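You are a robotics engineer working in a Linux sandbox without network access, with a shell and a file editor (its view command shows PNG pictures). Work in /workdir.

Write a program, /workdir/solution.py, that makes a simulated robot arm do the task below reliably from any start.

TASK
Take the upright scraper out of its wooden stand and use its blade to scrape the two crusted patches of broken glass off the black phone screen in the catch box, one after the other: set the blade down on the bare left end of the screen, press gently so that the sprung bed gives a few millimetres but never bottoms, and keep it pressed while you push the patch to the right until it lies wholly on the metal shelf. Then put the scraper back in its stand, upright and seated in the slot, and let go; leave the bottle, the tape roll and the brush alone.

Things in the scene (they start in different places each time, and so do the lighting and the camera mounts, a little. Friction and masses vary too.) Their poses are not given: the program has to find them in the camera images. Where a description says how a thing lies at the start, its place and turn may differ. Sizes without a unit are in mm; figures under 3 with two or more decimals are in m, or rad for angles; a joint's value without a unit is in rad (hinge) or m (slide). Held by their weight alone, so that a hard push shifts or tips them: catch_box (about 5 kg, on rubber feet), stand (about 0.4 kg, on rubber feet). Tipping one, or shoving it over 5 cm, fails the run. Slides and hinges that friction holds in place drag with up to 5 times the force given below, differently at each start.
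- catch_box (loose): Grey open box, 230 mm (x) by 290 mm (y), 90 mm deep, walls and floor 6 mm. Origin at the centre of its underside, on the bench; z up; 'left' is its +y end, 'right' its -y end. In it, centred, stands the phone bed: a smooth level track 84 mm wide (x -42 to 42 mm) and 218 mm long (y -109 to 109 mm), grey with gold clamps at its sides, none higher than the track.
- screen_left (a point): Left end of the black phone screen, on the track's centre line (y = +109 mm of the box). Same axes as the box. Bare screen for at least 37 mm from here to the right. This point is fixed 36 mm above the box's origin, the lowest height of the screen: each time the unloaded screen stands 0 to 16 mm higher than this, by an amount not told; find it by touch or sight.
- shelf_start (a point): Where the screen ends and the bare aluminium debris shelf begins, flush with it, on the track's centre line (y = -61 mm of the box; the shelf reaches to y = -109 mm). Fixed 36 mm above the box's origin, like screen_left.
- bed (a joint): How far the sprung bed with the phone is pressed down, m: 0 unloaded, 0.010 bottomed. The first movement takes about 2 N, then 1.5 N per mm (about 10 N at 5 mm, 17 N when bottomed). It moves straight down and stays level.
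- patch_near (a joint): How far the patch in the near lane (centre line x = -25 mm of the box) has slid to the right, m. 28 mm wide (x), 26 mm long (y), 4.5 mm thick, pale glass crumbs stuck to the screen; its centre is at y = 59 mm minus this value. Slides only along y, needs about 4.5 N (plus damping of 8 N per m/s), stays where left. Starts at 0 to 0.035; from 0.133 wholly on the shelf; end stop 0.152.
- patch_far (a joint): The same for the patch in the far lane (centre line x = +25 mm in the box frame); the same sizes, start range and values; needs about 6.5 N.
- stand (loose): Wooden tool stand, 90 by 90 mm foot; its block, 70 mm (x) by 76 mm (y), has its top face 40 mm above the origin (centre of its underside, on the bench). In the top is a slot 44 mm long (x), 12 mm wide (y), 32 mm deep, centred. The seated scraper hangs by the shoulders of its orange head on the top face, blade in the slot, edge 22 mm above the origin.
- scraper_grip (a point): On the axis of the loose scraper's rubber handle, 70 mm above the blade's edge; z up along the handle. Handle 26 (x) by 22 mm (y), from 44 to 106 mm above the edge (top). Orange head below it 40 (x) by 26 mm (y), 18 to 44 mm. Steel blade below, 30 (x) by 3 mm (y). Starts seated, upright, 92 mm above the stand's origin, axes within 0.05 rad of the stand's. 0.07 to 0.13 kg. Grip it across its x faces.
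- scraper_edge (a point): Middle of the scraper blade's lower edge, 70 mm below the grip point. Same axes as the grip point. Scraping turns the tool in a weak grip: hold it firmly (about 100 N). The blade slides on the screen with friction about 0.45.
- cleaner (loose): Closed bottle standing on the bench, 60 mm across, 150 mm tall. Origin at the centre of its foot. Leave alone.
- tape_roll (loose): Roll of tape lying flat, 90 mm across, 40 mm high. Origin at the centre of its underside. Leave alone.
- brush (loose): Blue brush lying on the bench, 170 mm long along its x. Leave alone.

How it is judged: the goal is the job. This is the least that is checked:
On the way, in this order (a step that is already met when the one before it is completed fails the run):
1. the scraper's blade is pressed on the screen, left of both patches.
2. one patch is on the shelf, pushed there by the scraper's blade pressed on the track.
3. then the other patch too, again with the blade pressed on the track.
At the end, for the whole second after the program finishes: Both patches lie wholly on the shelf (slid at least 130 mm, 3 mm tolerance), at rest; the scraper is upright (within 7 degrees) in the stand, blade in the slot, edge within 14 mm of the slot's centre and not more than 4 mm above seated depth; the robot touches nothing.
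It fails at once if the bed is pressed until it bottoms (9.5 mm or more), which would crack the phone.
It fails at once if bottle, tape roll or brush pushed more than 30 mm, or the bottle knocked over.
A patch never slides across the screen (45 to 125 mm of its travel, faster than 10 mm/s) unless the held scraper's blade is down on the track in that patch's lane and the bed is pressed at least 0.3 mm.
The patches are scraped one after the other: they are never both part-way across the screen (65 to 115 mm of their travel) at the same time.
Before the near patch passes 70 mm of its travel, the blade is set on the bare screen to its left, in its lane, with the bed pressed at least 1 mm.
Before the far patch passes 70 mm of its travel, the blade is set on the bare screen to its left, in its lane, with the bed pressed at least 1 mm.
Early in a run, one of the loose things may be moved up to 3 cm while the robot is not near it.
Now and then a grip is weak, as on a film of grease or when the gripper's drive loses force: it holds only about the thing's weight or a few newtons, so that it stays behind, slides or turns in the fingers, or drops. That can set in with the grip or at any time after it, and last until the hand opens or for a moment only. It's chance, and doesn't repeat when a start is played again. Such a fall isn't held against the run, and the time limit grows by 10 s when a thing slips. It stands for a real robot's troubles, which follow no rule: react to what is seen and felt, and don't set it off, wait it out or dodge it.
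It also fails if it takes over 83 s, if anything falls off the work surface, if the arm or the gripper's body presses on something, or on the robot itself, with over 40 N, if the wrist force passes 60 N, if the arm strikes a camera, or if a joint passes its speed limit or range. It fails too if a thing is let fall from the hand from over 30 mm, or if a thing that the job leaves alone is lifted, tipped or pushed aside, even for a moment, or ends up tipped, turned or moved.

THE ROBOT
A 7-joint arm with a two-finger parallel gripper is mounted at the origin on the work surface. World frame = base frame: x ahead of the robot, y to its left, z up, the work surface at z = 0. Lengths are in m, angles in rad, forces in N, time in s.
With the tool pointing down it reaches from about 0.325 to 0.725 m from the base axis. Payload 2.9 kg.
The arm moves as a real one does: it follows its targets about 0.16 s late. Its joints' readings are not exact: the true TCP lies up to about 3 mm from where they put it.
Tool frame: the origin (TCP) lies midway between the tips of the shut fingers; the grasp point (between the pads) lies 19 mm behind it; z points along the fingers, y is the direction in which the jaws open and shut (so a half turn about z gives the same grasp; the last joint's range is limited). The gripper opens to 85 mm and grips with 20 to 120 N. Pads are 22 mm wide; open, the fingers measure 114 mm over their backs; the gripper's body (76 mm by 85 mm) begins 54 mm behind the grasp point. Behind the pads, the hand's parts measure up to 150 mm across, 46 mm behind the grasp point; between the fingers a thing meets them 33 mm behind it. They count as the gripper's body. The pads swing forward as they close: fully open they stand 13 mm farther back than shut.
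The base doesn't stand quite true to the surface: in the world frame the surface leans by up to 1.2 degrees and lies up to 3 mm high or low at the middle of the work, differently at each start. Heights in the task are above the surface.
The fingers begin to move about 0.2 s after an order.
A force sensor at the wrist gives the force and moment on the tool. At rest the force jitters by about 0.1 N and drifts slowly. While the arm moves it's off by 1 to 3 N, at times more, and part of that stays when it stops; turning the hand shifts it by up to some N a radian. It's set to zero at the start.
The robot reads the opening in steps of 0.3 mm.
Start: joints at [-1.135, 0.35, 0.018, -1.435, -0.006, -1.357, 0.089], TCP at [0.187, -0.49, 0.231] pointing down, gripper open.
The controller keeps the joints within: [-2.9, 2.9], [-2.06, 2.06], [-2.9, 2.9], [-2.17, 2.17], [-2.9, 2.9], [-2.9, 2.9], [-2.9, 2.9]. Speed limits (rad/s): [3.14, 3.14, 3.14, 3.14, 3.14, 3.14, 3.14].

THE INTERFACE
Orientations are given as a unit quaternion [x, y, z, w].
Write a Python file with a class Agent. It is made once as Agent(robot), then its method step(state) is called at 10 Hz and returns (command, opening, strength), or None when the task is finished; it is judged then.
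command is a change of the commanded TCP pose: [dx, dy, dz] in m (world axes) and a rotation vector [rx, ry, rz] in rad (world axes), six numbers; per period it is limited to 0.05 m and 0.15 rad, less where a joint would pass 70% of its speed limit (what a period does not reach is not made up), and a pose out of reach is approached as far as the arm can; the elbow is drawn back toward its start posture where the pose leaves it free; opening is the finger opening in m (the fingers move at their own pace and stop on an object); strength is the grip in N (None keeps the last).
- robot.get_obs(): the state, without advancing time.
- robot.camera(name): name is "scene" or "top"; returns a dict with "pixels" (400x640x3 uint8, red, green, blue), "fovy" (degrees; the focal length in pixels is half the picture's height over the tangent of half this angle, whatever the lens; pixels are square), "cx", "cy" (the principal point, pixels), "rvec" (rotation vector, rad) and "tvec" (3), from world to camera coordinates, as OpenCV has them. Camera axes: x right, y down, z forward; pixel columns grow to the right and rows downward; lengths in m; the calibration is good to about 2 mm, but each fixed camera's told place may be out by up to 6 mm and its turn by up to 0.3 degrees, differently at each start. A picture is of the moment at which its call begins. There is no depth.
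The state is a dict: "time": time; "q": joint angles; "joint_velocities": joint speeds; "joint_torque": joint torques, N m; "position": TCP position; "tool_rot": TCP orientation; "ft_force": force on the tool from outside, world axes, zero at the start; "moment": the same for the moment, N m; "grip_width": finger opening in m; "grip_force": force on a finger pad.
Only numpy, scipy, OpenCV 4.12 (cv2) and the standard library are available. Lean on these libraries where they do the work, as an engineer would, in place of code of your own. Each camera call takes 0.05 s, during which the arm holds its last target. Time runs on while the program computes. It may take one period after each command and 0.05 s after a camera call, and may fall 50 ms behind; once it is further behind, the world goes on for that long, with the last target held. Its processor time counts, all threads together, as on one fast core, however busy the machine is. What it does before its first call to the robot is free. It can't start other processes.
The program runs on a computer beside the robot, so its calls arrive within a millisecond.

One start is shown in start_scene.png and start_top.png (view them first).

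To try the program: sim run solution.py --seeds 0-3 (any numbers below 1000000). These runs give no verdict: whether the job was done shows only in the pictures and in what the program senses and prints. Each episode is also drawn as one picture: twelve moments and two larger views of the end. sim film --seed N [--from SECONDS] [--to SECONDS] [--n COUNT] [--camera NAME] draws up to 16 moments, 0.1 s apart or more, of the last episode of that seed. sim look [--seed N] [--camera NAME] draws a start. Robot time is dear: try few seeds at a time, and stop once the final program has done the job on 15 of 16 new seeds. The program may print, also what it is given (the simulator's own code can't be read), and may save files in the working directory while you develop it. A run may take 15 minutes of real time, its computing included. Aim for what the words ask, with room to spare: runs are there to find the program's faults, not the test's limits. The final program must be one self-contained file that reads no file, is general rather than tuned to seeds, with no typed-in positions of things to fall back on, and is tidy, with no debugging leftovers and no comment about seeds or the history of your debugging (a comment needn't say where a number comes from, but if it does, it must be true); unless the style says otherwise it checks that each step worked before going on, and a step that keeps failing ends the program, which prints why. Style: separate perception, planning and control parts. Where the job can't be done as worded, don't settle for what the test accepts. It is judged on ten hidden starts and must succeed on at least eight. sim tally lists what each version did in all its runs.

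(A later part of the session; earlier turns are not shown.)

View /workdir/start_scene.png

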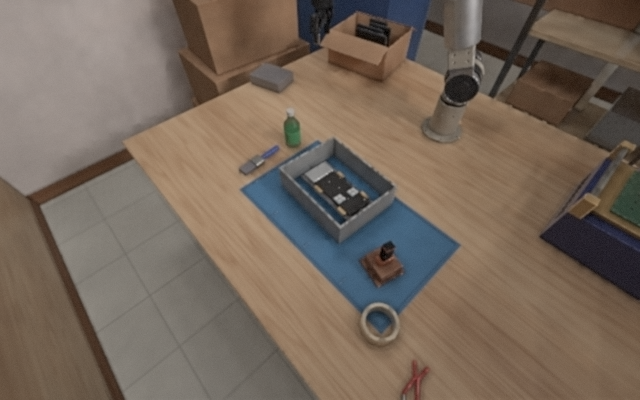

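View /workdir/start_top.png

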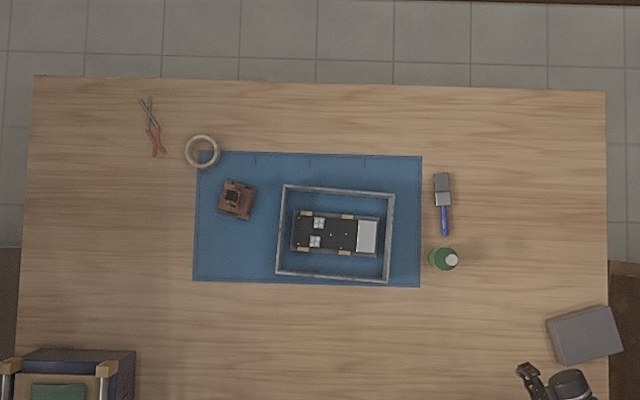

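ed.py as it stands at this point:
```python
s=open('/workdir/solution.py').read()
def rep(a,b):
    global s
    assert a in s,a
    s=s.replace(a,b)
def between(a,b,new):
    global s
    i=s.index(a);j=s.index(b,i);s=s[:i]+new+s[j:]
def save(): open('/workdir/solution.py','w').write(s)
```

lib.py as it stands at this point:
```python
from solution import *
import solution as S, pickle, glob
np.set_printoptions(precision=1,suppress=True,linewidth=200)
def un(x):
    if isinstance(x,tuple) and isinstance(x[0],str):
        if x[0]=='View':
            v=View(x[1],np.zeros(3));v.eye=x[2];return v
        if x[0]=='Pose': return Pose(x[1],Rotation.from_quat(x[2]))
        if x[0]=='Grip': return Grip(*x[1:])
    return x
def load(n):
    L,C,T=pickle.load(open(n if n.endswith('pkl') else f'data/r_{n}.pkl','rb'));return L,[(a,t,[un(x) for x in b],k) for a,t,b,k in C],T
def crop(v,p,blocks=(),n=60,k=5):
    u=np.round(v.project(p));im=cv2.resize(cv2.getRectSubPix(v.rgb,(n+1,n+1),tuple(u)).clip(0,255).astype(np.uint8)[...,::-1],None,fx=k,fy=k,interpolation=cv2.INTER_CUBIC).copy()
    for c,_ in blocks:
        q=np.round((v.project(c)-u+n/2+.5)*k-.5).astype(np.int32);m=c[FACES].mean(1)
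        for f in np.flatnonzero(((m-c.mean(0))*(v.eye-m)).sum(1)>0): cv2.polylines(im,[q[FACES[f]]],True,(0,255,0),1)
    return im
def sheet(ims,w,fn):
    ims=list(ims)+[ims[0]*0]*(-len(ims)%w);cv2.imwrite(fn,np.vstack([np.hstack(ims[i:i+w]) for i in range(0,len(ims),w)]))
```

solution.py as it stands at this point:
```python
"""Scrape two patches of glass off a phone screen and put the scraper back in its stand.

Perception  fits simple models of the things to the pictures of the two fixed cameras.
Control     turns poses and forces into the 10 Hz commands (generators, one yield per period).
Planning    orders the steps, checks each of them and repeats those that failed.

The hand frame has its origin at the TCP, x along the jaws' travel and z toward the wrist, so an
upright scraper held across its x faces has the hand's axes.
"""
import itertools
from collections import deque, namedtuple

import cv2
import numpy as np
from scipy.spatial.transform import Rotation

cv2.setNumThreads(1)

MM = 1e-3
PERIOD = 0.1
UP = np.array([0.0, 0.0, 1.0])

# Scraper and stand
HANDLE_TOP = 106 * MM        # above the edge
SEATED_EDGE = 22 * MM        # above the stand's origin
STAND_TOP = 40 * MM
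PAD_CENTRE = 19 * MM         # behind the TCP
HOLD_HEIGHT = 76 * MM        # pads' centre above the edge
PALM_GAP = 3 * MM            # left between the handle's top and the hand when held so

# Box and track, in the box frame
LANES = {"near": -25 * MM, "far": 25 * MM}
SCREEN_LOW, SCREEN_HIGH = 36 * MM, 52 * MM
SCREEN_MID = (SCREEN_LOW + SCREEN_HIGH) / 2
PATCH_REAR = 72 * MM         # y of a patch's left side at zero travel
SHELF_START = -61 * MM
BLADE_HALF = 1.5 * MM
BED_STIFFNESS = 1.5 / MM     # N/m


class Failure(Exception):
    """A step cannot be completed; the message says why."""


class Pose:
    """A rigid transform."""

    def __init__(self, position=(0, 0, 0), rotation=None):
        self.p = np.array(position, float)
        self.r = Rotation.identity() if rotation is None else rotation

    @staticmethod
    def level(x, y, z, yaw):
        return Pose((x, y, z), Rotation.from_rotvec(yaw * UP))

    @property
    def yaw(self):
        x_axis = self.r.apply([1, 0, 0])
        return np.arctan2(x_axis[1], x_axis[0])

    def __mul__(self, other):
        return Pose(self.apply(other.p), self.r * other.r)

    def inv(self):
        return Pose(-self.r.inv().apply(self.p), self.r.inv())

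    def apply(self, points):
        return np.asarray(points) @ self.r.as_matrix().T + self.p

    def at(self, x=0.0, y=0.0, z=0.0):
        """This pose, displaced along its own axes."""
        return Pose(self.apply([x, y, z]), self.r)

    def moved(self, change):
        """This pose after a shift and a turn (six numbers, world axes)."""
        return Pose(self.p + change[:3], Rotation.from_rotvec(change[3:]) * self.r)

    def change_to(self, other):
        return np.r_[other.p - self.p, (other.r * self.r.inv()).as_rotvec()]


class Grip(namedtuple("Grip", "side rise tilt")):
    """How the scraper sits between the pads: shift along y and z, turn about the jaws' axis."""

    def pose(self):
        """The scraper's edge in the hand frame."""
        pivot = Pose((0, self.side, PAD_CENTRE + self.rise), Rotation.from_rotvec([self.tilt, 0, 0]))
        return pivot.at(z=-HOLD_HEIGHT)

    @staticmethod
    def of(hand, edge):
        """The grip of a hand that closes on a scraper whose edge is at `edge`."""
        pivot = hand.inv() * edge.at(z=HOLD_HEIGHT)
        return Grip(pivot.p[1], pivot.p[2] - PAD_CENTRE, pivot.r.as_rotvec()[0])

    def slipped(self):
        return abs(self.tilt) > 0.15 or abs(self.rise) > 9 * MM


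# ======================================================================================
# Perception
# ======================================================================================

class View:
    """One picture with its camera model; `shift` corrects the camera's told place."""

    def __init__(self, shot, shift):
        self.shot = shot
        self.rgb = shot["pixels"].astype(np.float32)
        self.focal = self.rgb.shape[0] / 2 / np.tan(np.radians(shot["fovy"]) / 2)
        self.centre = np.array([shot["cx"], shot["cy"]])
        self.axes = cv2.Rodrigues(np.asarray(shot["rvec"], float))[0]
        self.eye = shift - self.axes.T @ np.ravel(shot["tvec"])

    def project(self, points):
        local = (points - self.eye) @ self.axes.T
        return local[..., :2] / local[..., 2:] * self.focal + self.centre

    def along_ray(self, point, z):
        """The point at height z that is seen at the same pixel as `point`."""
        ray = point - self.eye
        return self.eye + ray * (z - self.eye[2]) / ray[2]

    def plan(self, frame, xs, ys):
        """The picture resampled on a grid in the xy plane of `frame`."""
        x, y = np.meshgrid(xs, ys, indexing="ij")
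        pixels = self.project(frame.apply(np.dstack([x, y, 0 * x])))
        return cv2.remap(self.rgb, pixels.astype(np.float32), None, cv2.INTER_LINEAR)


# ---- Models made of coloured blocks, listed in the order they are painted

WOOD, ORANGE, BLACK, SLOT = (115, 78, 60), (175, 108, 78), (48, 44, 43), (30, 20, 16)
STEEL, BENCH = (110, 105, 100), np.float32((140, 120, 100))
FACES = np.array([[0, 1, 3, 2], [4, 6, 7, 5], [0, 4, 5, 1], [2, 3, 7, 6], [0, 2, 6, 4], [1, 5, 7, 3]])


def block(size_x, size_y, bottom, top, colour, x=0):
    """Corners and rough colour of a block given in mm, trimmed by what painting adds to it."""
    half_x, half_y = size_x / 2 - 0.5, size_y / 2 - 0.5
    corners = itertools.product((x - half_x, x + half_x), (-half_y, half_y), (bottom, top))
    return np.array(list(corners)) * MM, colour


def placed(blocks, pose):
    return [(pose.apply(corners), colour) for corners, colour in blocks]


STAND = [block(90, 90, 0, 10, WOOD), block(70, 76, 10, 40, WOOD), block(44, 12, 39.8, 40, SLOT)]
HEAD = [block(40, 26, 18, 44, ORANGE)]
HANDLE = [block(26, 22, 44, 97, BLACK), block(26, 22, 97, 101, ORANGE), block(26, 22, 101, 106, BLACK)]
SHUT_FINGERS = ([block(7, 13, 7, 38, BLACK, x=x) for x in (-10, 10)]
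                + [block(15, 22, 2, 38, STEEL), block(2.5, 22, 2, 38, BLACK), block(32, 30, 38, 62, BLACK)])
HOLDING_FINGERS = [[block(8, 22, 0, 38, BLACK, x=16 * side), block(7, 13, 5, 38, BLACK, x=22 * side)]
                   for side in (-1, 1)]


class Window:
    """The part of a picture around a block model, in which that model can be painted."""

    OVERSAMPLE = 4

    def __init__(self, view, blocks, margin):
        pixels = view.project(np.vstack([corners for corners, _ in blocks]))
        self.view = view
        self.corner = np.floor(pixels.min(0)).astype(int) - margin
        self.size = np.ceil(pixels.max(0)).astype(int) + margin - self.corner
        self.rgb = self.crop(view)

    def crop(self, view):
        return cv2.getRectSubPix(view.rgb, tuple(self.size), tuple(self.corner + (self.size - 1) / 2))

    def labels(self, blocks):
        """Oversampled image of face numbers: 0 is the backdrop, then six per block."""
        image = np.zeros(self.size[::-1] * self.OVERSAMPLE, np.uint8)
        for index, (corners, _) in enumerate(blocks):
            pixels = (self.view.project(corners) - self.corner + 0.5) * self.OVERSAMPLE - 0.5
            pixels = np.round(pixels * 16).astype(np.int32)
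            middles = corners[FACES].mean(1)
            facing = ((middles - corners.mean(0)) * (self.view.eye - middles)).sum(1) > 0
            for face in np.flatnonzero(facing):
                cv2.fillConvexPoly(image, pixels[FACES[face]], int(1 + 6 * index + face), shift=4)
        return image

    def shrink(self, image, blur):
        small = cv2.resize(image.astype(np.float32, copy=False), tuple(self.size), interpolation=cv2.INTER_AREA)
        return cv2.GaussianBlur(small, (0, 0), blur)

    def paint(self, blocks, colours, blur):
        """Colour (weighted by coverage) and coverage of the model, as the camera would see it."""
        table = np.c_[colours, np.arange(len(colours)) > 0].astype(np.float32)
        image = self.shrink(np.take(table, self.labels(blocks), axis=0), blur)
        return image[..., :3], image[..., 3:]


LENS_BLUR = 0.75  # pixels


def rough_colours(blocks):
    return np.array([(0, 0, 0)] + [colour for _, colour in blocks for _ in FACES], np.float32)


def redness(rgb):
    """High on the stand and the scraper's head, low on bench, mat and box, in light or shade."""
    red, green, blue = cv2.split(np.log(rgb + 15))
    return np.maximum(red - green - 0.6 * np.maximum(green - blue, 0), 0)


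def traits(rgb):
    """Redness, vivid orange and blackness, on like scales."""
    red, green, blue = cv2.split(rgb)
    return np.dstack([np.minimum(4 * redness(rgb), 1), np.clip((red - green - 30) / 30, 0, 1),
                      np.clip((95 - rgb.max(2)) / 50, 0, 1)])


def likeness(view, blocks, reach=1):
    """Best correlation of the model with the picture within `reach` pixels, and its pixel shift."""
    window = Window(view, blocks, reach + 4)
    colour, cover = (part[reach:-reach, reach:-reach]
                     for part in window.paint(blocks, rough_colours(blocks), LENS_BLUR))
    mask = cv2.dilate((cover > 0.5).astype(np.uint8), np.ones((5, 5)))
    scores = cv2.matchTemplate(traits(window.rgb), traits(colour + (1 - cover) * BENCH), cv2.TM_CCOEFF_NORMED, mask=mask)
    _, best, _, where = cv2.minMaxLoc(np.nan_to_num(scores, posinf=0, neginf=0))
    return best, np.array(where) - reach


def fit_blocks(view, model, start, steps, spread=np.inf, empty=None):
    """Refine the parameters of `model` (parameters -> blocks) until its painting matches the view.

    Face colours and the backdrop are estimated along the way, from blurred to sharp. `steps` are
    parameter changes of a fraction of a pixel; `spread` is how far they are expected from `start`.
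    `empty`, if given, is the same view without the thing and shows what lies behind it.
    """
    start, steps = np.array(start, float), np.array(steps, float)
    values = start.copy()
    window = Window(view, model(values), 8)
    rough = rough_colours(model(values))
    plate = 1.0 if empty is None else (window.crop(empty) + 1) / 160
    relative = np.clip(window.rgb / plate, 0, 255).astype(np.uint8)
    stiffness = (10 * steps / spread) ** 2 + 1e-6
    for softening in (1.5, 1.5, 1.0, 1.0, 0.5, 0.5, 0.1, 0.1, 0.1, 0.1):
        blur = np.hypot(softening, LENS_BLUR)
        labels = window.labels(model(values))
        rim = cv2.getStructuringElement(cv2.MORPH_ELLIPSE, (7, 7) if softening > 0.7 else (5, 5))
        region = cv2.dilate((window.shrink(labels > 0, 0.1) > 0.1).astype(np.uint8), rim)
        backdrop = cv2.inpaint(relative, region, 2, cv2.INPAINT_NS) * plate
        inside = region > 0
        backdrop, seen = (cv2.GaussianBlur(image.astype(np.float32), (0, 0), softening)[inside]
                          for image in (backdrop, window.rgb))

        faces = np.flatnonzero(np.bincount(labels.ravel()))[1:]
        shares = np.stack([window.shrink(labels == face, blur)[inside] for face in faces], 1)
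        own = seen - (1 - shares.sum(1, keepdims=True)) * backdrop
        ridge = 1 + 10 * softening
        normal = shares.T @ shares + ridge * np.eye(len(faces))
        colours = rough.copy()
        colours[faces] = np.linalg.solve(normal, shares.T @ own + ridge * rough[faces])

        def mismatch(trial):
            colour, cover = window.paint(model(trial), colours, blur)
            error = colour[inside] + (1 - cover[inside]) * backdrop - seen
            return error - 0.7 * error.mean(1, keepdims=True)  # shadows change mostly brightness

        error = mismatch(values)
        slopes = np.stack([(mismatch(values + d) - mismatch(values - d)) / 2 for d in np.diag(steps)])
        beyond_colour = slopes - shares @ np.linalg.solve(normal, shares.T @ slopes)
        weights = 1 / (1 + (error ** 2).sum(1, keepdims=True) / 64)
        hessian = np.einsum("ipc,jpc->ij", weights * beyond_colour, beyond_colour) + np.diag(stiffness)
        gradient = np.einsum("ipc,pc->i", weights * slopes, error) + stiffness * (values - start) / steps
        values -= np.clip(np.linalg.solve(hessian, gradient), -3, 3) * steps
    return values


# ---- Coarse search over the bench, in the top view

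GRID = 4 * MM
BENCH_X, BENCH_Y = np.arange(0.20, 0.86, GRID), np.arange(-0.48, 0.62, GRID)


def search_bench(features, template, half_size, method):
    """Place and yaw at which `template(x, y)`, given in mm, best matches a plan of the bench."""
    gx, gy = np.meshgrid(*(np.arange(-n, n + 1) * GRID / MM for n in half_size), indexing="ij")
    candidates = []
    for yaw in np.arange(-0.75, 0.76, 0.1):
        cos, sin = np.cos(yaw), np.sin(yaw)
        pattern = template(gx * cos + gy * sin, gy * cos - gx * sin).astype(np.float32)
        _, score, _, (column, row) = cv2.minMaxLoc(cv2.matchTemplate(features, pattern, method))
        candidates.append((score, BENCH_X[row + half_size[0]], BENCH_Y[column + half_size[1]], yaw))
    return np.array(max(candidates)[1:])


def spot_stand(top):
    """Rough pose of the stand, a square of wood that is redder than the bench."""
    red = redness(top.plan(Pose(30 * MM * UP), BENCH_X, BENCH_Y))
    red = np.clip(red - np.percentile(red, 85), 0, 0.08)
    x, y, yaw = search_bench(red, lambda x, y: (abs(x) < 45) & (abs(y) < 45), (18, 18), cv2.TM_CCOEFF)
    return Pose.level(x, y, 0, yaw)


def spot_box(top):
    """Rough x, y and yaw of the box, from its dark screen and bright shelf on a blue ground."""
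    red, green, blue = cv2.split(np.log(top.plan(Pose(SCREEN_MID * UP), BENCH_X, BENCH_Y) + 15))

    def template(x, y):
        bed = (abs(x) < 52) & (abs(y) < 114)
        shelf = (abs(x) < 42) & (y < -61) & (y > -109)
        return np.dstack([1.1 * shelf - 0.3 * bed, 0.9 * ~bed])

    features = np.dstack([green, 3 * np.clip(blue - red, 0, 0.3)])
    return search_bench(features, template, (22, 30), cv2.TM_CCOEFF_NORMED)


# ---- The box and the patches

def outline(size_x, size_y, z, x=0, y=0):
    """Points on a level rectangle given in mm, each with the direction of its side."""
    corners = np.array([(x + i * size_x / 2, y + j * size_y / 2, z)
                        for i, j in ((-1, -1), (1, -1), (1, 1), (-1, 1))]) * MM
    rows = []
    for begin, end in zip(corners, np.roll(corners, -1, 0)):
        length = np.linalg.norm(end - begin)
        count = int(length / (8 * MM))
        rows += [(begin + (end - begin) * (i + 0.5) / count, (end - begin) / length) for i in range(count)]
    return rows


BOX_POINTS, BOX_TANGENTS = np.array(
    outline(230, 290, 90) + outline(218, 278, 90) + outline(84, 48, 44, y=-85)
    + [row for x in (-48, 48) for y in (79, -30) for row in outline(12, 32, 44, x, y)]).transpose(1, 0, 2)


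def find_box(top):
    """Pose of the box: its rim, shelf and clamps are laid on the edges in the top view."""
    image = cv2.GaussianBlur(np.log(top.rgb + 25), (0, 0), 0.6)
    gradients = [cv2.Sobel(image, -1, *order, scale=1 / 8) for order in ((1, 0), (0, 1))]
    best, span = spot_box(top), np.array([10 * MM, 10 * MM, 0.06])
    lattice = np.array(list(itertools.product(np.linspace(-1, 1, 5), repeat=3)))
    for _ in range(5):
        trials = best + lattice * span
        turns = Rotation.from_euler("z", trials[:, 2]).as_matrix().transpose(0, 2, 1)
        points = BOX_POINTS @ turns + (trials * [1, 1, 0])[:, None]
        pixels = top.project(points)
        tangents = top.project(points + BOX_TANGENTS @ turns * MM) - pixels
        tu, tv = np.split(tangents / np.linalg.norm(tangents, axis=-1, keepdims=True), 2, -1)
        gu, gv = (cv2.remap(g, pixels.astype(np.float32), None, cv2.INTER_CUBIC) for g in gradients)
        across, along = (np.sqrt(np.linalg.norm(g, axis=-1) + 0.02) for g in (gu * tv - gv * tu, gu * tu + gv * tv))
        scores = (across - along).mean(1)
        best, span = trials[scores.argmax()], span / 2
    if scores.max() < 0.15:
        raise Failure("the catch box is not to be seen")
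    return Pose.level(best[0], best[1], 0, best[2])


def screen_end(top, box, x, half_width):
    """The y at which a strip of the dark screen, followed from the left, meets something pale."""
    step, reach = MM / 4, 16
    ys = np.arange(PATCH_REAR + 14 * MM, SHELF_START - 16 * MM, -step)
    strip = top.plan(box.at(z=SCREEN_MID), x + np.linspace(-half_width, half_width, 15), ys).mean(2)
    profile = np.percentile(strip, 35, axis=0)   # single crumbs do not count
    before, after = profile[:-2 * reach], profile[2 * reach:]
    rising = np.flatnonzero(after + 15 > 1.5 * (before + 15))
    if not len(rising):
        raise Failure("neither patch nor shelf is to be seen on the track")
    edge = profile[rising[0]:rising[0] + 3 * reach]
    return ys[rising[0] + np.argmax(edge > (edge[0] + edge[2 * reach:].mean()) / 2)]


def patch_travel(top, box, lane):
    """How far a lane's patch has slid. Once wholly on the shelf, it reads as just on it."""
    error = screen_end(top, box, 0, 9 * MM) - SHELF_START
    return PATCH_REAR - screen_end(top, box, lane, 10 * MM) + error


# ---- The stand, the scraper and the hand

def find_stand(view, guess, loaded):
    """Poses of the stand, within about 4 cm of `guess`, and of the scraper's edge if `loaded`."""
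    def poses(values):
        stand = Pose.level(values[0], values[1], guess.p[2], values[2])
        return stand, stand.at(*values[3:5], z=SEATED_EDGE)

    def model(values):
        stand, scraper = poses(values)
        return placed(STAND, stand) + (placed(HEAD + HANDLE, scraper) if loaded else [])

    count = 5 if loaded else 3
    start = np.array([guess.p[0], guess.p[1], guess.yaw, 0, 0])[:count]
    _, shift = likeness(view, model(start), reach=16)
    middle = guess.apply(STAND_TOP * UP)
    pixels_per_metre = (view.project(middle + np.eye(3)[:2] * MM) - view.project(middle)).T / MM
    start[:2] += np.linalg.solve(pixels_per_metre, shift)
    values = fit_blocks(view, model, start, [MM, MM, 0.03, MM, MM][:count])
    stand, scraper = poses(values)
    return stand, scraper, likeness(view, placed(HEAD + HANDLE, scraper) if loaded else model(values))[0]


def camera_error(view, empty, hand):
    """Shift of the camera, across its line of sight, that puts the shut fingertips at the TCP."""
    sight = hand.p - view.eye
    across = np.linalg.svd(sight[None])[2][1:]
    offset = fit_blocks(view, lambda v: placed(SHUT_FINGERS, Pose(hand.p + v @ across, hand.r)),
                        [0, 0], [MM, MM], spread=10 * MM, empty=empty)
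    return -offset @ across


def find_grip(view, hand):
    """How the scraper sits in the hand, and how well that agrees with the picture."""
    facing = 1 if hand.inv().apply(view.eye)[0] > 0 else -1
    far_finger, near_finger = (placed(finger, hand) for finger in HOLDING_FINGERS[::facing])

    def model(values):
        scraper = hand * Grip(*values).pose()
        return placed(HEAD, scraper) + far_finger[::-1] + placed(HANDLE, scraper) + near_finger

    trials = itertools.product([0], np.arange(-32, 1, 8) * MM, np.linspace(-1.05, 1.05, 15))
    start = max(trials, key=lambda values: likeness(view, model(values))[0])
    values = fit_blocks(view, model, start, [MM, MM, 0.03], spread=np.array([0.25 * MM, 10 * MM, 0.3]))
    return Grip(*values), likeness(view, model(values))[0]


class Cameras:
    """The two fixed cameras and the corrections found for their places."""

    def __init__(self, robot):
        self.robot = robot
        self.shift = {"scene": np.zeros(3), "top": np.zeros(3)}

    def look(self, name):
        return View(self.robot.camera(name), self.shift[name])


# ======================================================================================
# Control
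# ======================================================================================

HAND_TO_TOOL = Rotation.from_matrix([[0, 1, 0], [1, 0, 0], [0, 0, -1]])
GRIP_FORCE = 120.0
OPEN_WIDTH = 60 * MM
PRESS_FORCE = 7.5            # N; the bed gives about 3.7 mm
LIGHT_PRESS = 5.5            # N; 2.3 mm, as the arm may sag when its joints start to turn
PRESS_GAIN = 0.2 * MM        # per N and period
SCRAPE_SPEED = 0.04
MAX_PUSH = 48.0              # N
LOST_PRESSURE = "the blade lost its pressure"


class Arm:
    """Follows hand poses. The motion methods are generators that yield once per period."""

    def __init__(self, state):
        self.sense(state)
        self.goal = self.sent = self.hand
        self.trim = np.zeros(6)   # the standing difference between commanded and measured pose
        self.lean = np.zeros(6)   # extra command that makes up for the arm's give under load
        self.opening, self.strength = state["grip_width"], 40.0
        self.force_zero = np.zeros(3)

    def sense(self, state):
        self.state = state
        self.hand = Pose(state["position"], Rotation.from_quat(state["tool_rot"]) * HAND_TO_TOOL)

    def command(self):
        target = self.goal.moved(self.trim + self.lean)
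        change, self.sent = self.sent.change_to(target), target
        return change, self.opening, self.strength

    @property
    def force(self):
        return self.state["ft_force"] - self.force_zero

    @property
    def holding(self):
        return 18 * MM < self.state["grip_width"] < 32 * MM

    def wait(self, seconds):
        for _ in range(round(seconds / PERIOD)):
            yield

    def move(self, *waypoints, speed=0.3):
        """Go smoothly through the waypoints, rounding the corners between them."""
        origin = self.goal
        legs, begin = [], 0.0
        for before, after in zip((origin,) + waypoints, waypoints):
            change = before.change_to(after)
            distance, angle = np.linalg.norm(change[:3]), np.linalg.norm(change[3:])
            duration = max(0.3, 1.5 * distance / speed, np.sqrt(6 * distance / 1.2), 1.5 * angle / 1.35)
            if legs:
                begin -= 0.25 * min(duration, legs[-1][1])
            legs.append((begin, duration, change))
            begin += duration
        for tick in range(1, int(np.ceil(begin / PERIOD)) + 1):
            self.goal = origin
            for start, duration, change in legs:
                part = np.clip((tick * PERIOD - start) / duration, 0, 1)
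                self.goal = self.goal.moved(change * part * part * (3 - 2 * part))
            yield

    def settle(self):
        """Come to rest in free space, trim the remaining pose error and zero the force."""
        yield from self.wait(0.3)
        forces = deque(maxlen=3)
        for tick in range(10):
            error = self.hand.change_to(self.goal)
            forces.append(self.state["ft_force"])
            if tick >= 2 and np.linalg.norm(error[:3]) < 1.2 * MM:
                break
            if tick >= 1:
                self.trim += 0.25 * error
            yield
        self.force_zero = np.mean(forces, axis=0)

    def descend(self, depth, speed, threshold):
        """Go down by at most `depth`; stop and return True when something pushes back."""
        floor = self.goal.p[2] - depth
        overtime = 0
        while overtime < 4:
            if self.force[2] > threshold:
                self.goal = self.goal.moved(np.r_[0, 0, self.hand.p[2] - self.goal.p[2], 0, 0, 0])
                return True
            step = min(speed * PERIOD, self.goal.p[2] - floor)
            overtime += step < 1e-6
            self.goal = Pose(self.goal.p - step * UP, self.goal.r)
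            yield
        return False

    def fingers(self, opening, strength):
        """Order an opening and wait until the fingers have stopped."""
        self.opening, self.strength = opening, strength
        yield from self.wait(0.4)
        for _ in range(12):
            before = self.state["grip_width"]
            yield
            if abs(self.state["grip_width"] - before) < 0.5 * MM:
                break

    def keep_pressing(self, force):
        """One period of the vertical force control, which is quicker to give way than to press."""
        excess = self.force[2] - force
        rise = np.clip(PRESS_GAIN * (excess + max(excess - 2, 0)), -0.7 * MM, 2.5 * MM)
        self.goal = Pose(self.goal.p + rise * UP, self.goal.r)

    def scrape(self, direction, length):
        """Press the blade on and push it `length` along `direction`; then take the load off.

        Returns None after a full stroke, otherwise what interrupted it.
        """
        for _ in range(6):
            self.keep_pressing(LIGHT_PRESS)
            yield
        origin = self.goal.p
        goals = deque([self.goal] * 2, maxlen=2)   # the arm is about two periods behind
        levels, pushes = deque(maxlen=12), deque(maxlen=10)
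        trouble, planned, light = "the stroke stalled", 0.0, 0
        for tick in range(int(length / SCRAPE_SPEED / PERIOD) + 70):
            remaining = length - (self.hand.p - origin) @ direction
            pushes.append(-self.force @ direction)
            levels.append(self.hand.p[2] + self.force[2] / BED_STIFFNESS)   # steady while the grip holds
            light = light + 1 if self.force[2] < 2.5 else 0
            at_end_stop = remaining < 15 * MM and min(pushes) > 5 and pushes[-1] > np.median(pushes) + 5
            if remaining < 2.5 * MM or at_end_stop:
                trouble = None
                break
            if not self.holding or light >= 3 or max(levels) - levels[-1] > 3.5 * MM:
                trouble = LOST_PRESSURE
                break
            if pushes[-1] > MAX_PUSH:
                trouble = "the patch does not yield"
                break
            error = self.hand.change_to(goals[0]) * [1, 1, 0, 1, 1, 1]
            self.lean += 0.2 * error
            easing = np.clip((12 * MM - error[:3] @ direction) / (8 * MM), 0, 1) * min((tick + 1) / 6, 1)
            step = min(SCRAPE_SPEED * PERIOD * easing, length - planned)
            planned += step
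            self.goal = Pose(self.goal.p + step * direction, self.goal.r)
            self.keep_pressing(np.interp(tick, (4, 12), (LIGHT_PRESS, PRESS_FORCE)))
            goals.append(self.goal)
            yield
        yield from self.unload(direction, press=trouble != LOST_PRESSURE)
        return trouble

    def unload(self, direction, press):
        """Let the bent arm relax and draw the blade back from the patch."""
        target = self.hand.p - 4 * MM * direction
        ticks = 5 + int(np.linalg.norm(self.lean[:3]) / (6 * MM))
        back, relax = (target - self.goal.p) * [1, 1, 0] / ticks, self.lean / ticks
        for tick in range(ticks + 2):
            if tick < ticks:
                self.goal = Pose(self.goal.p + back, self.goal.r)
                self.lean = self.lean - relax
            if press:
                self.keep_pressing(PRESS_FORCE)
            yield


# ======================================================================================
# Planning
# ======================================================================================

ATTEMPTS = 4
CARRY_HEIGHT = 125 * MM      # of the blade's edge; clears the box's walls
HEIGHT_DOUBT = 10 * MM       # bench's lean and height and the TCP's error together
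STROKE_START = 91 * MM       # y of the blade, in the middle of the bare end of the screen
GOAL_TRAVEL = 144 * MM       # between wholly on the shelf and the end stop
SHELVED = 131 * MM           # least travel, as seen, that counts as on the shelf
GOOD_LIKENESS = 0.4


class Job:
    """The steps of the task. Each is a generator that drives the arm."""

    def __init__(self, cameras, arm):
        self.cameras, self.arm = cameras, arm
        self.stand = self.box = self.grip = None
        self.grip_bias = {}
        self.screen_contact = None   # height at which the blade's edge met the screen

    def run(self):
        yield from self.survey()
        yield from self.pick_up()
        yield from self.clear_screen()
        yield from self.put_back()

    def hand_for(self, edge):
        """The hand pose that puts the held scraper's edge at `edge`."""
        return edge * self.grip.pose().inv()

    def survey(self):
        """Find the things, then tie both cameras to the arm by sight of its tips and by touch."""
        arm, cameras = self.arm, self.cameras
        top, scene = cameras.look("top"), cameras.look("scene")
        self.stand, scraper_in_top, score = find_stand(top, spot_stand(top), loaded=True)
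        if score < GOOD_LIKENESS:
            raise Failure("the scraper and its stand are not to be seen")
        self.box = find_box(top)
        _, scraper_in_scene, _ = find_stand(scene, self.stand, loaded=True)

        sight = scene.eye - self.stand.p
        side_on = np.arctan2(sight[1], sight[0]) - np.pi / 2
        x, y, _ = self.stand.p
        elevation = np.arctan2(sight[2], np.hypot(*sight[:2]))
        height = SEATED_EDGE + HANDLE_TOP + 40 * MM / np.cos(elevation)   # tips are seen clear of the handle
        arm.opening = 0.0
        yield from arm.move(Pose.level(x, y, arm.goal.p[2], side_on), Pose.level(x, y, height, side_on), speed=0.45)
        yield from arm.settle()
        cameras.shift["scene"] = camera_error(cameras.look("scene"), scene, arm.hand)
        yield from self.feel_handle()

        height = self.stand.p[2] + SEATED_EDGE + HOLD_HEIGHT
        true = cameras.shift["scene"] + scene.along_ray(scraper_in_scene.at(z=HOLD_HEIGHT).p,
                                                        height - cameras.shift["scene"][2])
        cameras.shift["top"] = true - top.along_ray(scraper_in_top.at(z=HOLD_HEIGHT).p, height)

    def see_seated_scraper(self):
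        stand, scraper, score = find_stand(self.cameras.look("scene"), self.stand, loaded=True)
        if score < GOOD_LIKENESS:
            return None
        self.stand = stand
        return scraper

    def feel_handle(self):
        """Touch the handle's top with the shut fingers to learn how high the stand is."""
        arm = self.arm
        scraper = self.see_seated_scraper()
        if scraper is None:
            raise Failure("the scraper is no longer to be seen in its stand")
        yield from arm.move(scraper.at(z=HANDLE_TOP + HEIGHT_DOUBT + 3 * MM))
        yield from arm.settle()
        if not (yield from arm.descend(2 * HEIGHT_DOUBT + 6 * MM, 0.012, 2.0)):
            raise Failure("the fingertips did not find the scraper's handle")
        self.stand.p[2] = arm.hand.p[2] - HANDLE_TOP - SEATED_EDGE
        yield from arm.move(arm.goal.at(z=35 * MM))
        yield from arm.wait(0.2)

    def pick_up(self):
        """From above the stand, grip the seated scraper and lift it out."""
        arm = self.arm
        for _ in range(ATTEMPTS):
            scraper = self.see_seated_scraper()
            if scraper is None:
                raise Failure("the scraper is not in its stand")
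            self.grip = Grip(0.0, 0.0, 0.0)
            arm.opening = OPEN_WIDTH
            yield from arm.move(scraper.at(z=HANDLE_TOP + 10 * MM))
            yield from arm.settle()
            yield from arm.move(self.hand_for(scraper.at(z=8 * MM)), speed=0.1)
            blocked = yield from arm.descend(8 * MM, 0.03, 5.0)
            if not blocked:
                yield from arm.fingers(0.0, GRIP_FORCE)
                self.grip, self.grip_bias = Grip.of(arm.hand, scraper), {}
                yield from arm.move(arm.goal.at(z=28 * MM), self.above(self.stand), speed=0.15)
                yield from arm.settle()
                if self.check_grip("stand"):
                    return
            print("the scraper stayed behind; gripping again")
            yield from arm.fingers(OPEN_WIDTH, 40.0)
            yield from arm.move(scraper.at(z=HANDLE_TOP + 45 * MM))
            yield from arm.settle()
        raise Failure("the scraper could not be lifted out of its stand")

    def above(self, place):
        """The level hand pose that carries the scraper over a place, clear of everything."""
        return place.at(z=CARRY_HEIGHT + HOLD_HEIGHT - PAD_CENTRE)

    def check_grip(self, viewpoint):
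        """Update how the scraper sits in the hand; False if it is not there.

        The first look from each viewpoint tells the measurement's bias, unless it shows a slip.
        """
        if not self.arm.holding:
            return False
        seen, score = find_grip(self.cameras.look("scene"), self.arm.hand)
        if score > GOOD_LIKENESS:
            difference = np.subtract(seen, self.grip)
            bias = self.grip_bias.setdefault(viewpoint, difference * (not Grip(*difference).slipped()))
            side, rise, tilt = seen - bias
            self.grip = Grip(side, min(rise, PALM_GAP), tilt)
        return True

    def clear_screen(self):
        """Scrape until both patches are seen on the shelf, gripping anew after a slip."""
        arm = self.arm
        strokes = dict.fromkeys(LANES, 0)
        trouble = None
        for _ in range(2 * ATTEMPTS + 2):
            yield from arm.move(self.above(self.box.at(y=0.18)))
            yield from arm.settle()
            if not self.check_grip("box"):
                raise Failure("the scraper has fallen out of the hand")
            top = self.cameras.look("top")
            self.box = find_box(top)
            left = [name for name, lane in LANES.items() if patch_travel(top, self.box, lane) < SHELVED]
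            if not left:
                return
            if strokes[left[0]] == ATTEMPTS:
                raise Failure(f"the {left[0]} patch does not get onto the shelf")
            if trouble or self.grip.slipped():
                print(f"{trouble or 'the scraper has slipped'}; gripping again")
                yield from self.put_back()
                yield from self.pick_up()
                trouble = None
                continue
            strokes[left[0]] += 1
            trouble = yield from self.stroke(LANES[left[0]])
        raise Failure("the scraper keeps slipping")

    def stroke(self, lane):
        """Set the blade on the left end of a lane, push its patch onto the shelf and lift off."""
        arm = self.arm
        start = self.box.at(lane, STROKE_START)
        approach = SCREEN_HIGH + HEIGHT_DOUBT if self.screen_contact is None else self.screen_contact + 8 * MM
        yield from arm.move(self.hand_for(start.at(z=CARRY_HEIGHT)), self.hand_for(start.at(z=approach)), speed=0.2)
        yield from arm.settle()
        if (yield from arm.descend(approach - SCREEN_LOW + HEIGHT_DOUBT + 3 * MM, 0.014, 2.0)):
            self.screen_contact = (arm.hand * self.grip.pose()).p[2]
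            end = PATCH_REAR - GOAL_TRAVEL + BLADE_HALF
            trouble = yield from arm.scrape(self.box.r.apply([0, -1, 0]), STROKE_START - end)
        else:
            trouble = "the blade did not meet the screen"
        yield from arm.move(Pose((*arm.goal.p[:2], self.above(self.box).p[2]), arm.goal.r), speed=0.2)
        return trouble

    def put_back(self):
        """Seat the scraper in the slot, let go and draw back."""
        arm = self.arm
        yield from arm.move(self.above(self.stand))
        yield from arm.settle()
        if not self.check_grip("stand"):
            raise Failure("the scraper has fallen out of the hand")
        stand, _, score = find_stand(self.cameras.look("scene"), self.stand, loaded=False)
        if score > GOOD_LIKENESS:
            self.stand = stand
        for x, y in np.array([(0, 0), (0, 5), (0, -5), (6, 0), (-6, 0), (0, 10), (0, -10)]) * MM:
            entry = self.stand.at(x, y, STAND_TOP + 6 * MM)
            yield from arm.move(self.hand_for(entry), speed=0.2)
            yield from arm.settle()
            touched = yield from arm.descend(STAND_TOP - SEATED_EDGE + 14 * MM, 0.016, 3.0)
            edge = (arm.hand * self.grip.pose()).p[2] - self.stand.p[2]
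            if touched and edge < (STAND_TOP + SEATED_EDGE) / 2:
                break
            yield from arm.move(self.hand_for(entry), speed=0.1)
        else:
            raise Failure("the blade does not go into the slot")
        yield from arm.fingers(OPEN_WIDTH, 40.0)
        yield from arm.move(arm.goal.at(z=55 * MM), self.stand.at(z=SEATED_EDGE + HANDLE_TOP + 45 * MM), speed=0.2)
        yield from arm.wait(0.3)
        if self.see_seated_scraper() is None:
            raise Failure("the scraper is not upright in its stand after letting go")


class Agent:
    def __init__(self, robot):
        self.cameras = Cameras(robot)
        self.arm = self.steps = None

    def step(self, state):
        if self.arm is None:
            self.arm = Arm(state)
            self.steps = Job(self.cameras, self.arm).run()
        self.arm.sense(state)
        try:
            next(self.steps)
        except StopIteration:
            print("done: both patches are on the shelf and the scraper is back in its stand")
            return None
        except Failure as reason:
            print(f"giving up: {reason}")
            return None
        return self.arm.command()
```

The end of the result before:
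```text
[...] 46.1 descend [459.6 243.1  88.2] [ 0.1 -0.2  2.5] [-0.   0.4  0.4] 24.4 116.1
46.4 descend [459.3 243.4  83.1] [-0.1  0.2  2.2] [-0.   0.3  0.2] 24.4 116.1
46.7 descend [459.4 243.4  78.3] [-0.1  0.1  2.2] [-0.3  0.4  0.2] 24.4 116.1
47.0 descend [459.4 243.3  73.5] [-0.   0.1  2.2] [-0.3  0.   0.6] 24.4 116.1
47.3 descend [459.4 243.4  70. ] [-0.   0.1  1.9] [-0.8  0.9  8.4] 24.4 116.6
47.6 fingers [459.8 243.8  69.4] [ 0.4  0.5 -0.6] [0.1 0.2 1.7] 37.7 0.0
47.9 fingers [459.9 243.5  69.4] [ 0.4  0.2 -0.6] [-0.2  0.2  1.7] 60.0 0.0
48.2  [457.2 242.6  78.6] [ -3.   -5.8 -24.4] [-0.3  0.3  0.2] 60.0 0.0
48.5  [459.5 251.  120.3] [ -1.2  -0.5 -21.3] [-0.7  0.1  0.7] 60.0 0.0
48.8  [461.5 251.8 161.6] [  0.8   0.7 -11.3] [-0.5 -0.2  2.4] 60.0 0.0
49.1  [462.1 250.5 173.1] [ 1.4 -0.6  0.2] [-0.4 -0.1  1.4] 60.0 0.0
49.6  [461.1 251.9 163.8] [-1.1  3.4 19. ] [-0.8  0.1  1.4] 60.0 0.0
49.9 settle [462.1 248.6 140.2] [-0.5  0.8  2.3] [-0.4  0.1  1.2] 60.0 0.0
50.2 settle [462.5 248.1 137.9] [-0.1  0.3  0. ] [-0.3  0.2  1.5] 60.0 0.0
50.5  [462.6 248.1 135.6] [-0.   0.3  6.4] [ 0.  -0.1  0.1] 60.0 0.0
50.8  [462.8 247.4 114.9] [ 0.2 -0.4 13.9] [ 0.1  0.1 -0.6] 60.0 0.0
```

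```bash
cd /workdir; python3 - <<'E'
from ed import *
rep("PALM_GAP = 3 * MM            # left between the handle's top and the hand when held so\n","MAX_RISE = 13 * MM           # it can slide up in the hand before its head meets the fingertips\n")
rep("min(rise, PALM_GAP)","min(rise, MAX_RISE)")
rep("np.arange(-32, 1, 8) * MM","np.arange(-30, 13, 7) * MM")
rep("HEAD = [","BLADE = [block(30, 3.5, 0, 18, STEEL)]\nHEAD = [")
rep("return placed(HEAD, scraper) + far_finger","return placed(BLADE + HEAD, scraper) + far_finger")
rep('''    def wait(self, seconds):''','''    @property
    def firm(self):
        return self.holding and self.state["grip_force"] > 0.7 * GRIP_FORCE

    def while_firm(self, motion):
        """Carry out a motion and return its result; stop and raise Slip if the grip weakens."""
        while self.firm:
            try:
                next(motion)
            except StopIteration as end:
                return end.value
            yield
        self.goal = self.goal.moved(self.goal.change_to(self.hand) / 2)
        raise Slip("the grip has weakened")

    def wait(self, seconds):''')
rep('''class Pose:''','''class Slip(Exception):
    """The scraper is no longer held well enough to work with; the message says how that showed."""


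class Pose:''')
between("    def scrape(self","    def unload",'''    def scrape(self, direction, length):
        """Press the blade on and push it up to `length` along `direction`, then take the load off."""
        try:
            yield from self.while_firm(self.push(direction, length))
        except Slip:
            yield from self.unload(direction, press=False)
            raise
        yield from self.unload(direction, press=True)

    def push(self, direction, length):
        """The stroke: force control downward, position control with the arm's give made up sideways."""
        for _ in range(6):
            self.keep_pressing(LIGHT_PRESS)
            yield
        origin = self.goal.p
        goals = deque([self.goal] * 2, maxlen=2)   # the arm is about two periods behind
        levels, pushes = deque(maxlen=12), deque(maxlen=10)
        planned, light = 0.0, 0
        for tick in range(int(length / SCRAPE_SPEED / PERIOD) + 70):
            remaining = length - (self.hand.p - origin) @ direction
            pushes.append(-self.force @ direction)
            at_end_stop = remaining < 15 * MM and min(pushes) > 5 and pushes[-1] > np.median(pushes) + 5
            if remaining < 2.5 * MM or at_end_stop or pushes[-1] > MAX_PUSH:
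                return
            levels.append(self.hand.p[2] + self.force[2] / BED_STIFFNESS)   # steady while the grip holds
            light = light + 1 if self.force[2] < 2.5 else 0
            if light >= 3 or max(levels) - levels[-1] > 3.5 * MM:
                raise Slip("the blade has lost its pressure")
            error = self.hand.change_to(goals[0]) * [1, 1, 0, 1, 1, 1]
            self.lean += 0.2 * error
            easing = np.clip((12 * MM - error[:3] @ direction) / (8 * MM), 0, 1) * min((tick + 1) / 6, 1)
            step = min(SCRAPE_SPEED * PERIOD * easing, length - planned)
            planned += step
            self.goal = Pose(self.goal.p + step * direction, self.goal.r)
            self.keep_pressing(np.interp(tick, (4, 12), (LIGHT_PRESS, PRESS_FORCE)))
            goals.append(self.goal)
            yield

''')
rep('''            if press:
                self.keep_pressing(PRESS_FORCE)''','''            if (press and self.firm) or self.force[2] > PRESS_FORCE:
                self.keep_pressing(PRESS_FORCE)''')
rep('\nLOST_PRESSURE = "the blade lost its pressure"','')
rep("CARRY_HEIGHT = 125 * MM      # of the blade's edge; clears the box's walls","CARRY_HEIGHT = 140 * MM      # of the blade's edge; clears the box's walls even after a slip\nVIEW_ANGLE = 0.6             # least turn of the jaws from the line of sight that shows the scraper well")
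between("    def run(self):","    def hand_for",'''    def run(self):
        yield from self.survey()
        for _ in range(ATTEMPTS):
            try:
                yield from self.pick_up()
                yield from self.clear_screen()
            except Slip as slip:
                print(f"{slip}; seating the scraper to grip it anew")
            yield from self.put_back()
            if not self.patches_left():
                return
        raise Failure("the scraper keeps slipping")

''')
rep("        self.grip_bias = {}\n","        self.grip_bias = {}\n        self.strokes = dict.fromkeys(LANES, 0)\n")
rep("        self.box = find_box(top)\n        _, scraper_in_scene","        self.box, self.eye = find_box(top), scene.eye\n        _, scraper_in_scene")
rep("self.stand = self.box = self.grip = None","self.stand = self.box = self.grip = self.eye = None")
between("    def pick_up","class Agent",'''    def pick_up(self):
        """From above the stand, grip the seated scraper and lift it out."""
        arm = self.arm
        for _ in range(ATTEMPTS):
            scraper = self.see_seated_scraper()
            self.grip, self.grip_bias = Grip(0.0, 0.0, 0.0), {}
            arm.opening = OPEN_WIDTH
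            yield from arm.move(scraper.at(z=HANDLE_TOP + 10 * MM))
            yield from arm.settle()
            yield from arm.move(self.hand_for(scraper.at(z=8 * MM)), speed=0.1)
            blocked = yield from arm.descend(8 * MM, 0.03, 5.0)
            if not blocked and (yield from self.draw_out(scraper)):
                yield from self.carry(self.above(self.stand))
                self.check_grip("stand")
                return
            print("the scraper did not come along; gripping again")
            yield from self.let_go()
        raise Failure("the scraper cannot be lifted out of its stand")

    def draw_out(self, scraper):
        """Close on the handle and draw the blade from the slot. If the grip fails, lower it back."""
        arm = self.arm
        seated = arm.goal
        yield from arm.fingers(0.0, GRIP_FORCE)
        self.grip = Grip.of(arm.hand, scraper)
        try:
            yield from arm.while_firm(arm.move(seated.at(z=32 * MM), speed=0.06))
        except Slip:
            if arm.holding:
                yield from arm.descend(arm.goal.p[2] - seated.p[2], 0.03, 3.0)
            return False
        return True

    def let_go(self):
        """Open the hand and draw back to where the stand can be seen."""
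        arm = self.arm
        yield from arm.fingers(OPEN_WIDTH, 40.0)
        yield from arm.move(arm.goal.at(z=60 * MM), self.stand.at(z=SEATED_EDGE + HANDLE_TOP + 45 * MM), speed=0.2)
        yield from arm.wait(0.2)

    def above(self, place):
        """A level hand pose high over a place, turned so that the scene camera sees the scraper."""
        sight = self.eye - place.p
        bearing = np.arctan2(sight[1], sight[0])
        turn = np.copysign(max(abs(place.yaw - bearing), VIEW_ANGLE), place.yaw - bearing)
        return Pose.level(*place.at(z=CARRY_HEIGHT + HOLD_HEIGHT - PAD_CENTRE).p, bearing + turn)

    def carry(self, *waypoints, speed=0.3):
        yield from self.arm.while_firm(self.arm.move(*waypoints, speed=speed))
        yield from self.arm.while_firm(self.arm.settle())

    def measure_grip(self, viewpoint):
        """Update how the scraper sits in the hand.

        The first look from each viewpoint tells the measurement's bias, unless it shows a slip.
        """
        seen, score = find_grip(self.cameras.look("scene"), self.arm.hand)
        if score > GOOD_LIKENESS:
            difference = np.subtract(seen, self.grip)
            bias = self.grip_bias.setdefault(viewpoint, difference * (not Grip(*difference).slipped()))
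            side, rise, tilt = seen - bias
            self.grip = Grip(side, min(rise, MAX_RISE), tilt)

    def check_grip(self, viewpoint):
        self.measure_grip(viewpoint)
        if self.grip.slipped():
            raise Slip("the scraper has shifted in the hand")

    def patches_left(self):
        """Find the box anew and name the patches that are not yet on the shelf."""
        top = self.cameras.look("top")
        self.box = find_box(top)
        return [name for name, lane in LANES.items() if patch_travel(top, self.box, lane) < SHELVED]

    def clear_screen(self):
        """Scrape, one lane after the other, until both patches are seen on the shelf."""
        way = []
        while True:
            yield from self.carry(*way, self.above(self.box.at(y=0.18)))
            self.check_grip("box")
            left = self.patches_left()
            if not left or self.strokes[left[0]] == ATTEMPTS:
                return
            self.strokes[left[0]] += 1
            yield from self.stroke(LANES[left[0]])
            way = [self.lifted()]

    def stroke(self, lane):
        """Set the blade on the bare left end of a lane and push its patch onto the shelf."""
        arm = self.arm
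        start = self.box.at(lane, STROKE_START)
        approach = SCREEN_HIGH + HEIGHT_DOUBT if self.screen_contact is None else self.screen_contact + 8 * MM
        yield from self.carry(self.hand_for(start.at(z=CARRY_HEIGHT)), self.hand_for(start.at(z=approach)))
        depth = approach - SCREEN_LOW + HEIGHT_DOUBT + 3 * MM
        if not (yield from arm.while_firm(arm.descend(depth, 0.014, 2.0))):
            raise Slip("the blade did not meet the screen")
        if self.screen_contact is None:
            self.screen_contact = (arm.hand * self.grip.pose()).p[2]
        end = PATCH_REAR - GOAL_TRAVEL + BLADE_HALF
        yield from arm.scrape(self.box.r.apply([0, -1, 0]), STROKE_START - end)

    def lifted(self):
        """The present hand pose, raised to carrying height."""
        return Pose((*self.arm.goal.p[:2], self.above(self.box).p[2]), self.arm.goal.r)

    def put_back(self):
        """Seat the scraper in the slot, let go and see that it stands."""
        arm = self.arm
        yield from arm.move(self.lifted(), self.above(self.stand))
        yield from arm.settle()
        if arm.holding:
            self.measure_grip("stand")
            stand, _, score = find_stand(self.cameras.look("scene"), self.stand, loaded=False)
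            if score > GOOD_LIKENESS:
                self.stand = stand
            yield from self.seat()
        yield from self.let_go()
        self.see_seated_scraper()

    def seat(self):
        """Lower the blade into the slot, trying beside the expected place if it lands on the stand."""
        arm = self.arm
        hover = STAND_TOP + (12 if self.grip.slipped() else 6) * MM
        for x, y in np.array([(0, 0), (0, -5), (0, 5), (0, -10), (0, 10), (7, 0), (-7, 0)]) * MM:
            entry = self.stand.at(x, y, hover)
            yield from arm.move(self.hand_for(entry.at(z=15 * MM * (x == y == 0))), self.hand_for(entry), speed=0.2)
            yield from arm.settle()
            yield from arm.descend(hover - SEATED_EDGE + MAX_RISE, 0.016, 3.0 if arm.firm else 1.5)
            if not arm.holding:
                return
            if (arm.hand * self.grip.pose()).p[2] - self.stand.p[2] < (STAND_TOP + SEATED_EDGE) / 2:
                return
            yield from arm.move(arm.goal.at(z=7 * MM))
        raise Failure("the blade does not go into the slot")


''')
between("    def see_seated_scraper","    def feel_handle",'''    def see_seated_scraper(self):
        """Find the stand anew and return the pose of the scraper in it."""
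        stand, scraper, score = find_stand(self.cameras.look("scene"), self.stand, loaded=True)
        if score < UPRIGHT_LIKENESS or np.any(abs(stand.inv().apply(scraper.p)[:2]) > np.array([12, 8]) * MM):
            raise Failure("the scraper is not upright in its stand")
        self.stand = stand
        return scraper

''')
rep('''        if scraper is None:
            raise Failure("the scraper is no longer to be seen in its stand")
''','')
rep("GOOD_LIKENESS = 0.4","GOOD_LIKENESS = 0.4\nUPRIGHT_LIKENESS = 0.5")
rep("""            if not self.patches_left():
                return
""","""            left = self.patches_left()
            if not left:
                return
            if self.strokes[left[0]] == ATTEMPTS:
                raise Failure(f"the {left[0]} patch does not get onto the shelf")
""")
rep("""            yield from arm.move(self.hand_for(entry.at(z=15 * MM * (x == y == 0))), self.hand_for(entry), speed=0.2)
""","""            yield from arm.move(self.hand_for(entry), speed=0.2)
""")
save()
h=open('harness.txt').read()
h=h.replace("r=yield from f(s,*a,**k);_TAG[0]=old","\n        try: r=yield from f(s,*a,**k)\n        finally: _TAG[0]=old").replace("i=len(_LOG);\n","i=len(_LOG)\n")
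h=h.replace("        try: r=super()","""        if len(_LOG)>2 and _LOG[-2]['grip_force']>100 and st['grip_force']<100 and s.arm.opening==0: _say(f"scrape: WEAK {st['grip_force']:.0f} z {st['position'][2]*1e3:.0f} tag {_TAG[0]}")
        try: r=super()""")
open('harness.txt','w').write(h)
E
cat > t8.py <<'E'
from lib import *
import time
for n in '176_604 639_881 44_682'.split():
    L,C,T=load(n)
    for c in C:
        if c[0]=='find_grip':
            t=time.process_time();g,s=find_grip(*c[2]);print(n,round(c[1],1),np.array(g)*[1e3,1e3,57.3],round(s,2),round(time.process_time()-t,2))
sc=[]
for f in glob.glob('data/r_*'):
    L,C,T=load(f)
    sc+=[float(t.split()[-1]) for t in T if 'find_stand' in t and float(t.split()[0])>1]
    F=np.array([l['grip_force'] for l in L]);t=np.array([l['time'] for l in L]);w=np.array([l['grip_width'] for l in L])
    k=np.flatnonzero((F[:-1]>110)&(F[1:]<110)&(w[1:]<.0265))
    if len(k):print(f,t[k].round(1))
print(np.sort(sc).round(2).tolist()[:25])
E
python3 t8.py; sed -n 8,16p harness.txt >/dev/null; grep -n "yield from f" -B2 -A2 harness.txt
```

```text
176_604 13.7 [ -0.2 -23.1   0.9] 0.76 1.15
176_604 16.4 [ -0.  -22.4   0.6] 0.72 1.06
176_604 18.7 [ -0.2 -23.    1.3] 0.77 1.16
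176_604 28.3 [-0.1 -4.7 -0.3] 0.76 1.14
176_604 30.2 [0.1 0.9 0.8] 0.67 1.11
176_604 37.8 [-0.1  7.9 11.1] 0.71 1.12
176_604 39.8 [-0.2  6.6  8.9] 0.73 1.16
176_604 54.0 [-0.2 -4.2 -0.4] 0.77 1.15
176_604 55.9 [0.1 0.6 0.3] 0.7 1.02
176_604 67.1 [0.1 1.  0.6] 0.68 1.02
176_604 78.7 [0.1 1.2 0.1] 0.68 0.82
176_604 80.6 [-0.1 -4.2 -0.6] 0.76 0.89
639_881 14.2 [-0.2 -4.4  0.6] 0.73 0.93
639_881 15.8 [-0.2 -2.7  0.6] 0.71 0.87
639_881 23.2 [-0.   5.2 -0.9] 0.65 0.87
639_881 25.1 [-0.3 -9.9 -0.4] 0.66 1.26
44_682 13.6 [-0.6 -3.8  3.9] 0.65 1.33
44_682 15.6 [-0.3  0.   1.6] 0.59 0.86
44_682 23.7 [-0.2  8.4  2.4] 0.56 0.81
44_682 25.7 [-0.7 -5.1  4.7] 0.57 0.91
data/r_639_881.pkl [12.4]
data/r_882_11.pkl [11.1]
data/r_811_807.pkl [13.2]
data/r_128_901.pkl [13.2]
data/r_176_604.pkl [12.1 26.8]
data/r_773_777.pkl [12.3]
data/r_44_682.pkl [12.]
[0.34, 0.39, 0.42, 0.43, 0.44, 0.44, 0.49, 0.49, 0.56, 0.57, 0.57, 0.57, 0.61, 0.61, 0.62, 0.63, 0.63, 0.63, 0.64, 0.66, 0.67, 0.67, 0.67, 0.67, 0.68]
30-    def g(s,*a,**k):
31-        old=_TAG[0];_TAG[0]=n;i=len(_LOG)
32:        try: r=yield from f(s,*a,**k)
33-        finally: _TAG[0]=old
34-        if n=='scrape':
```

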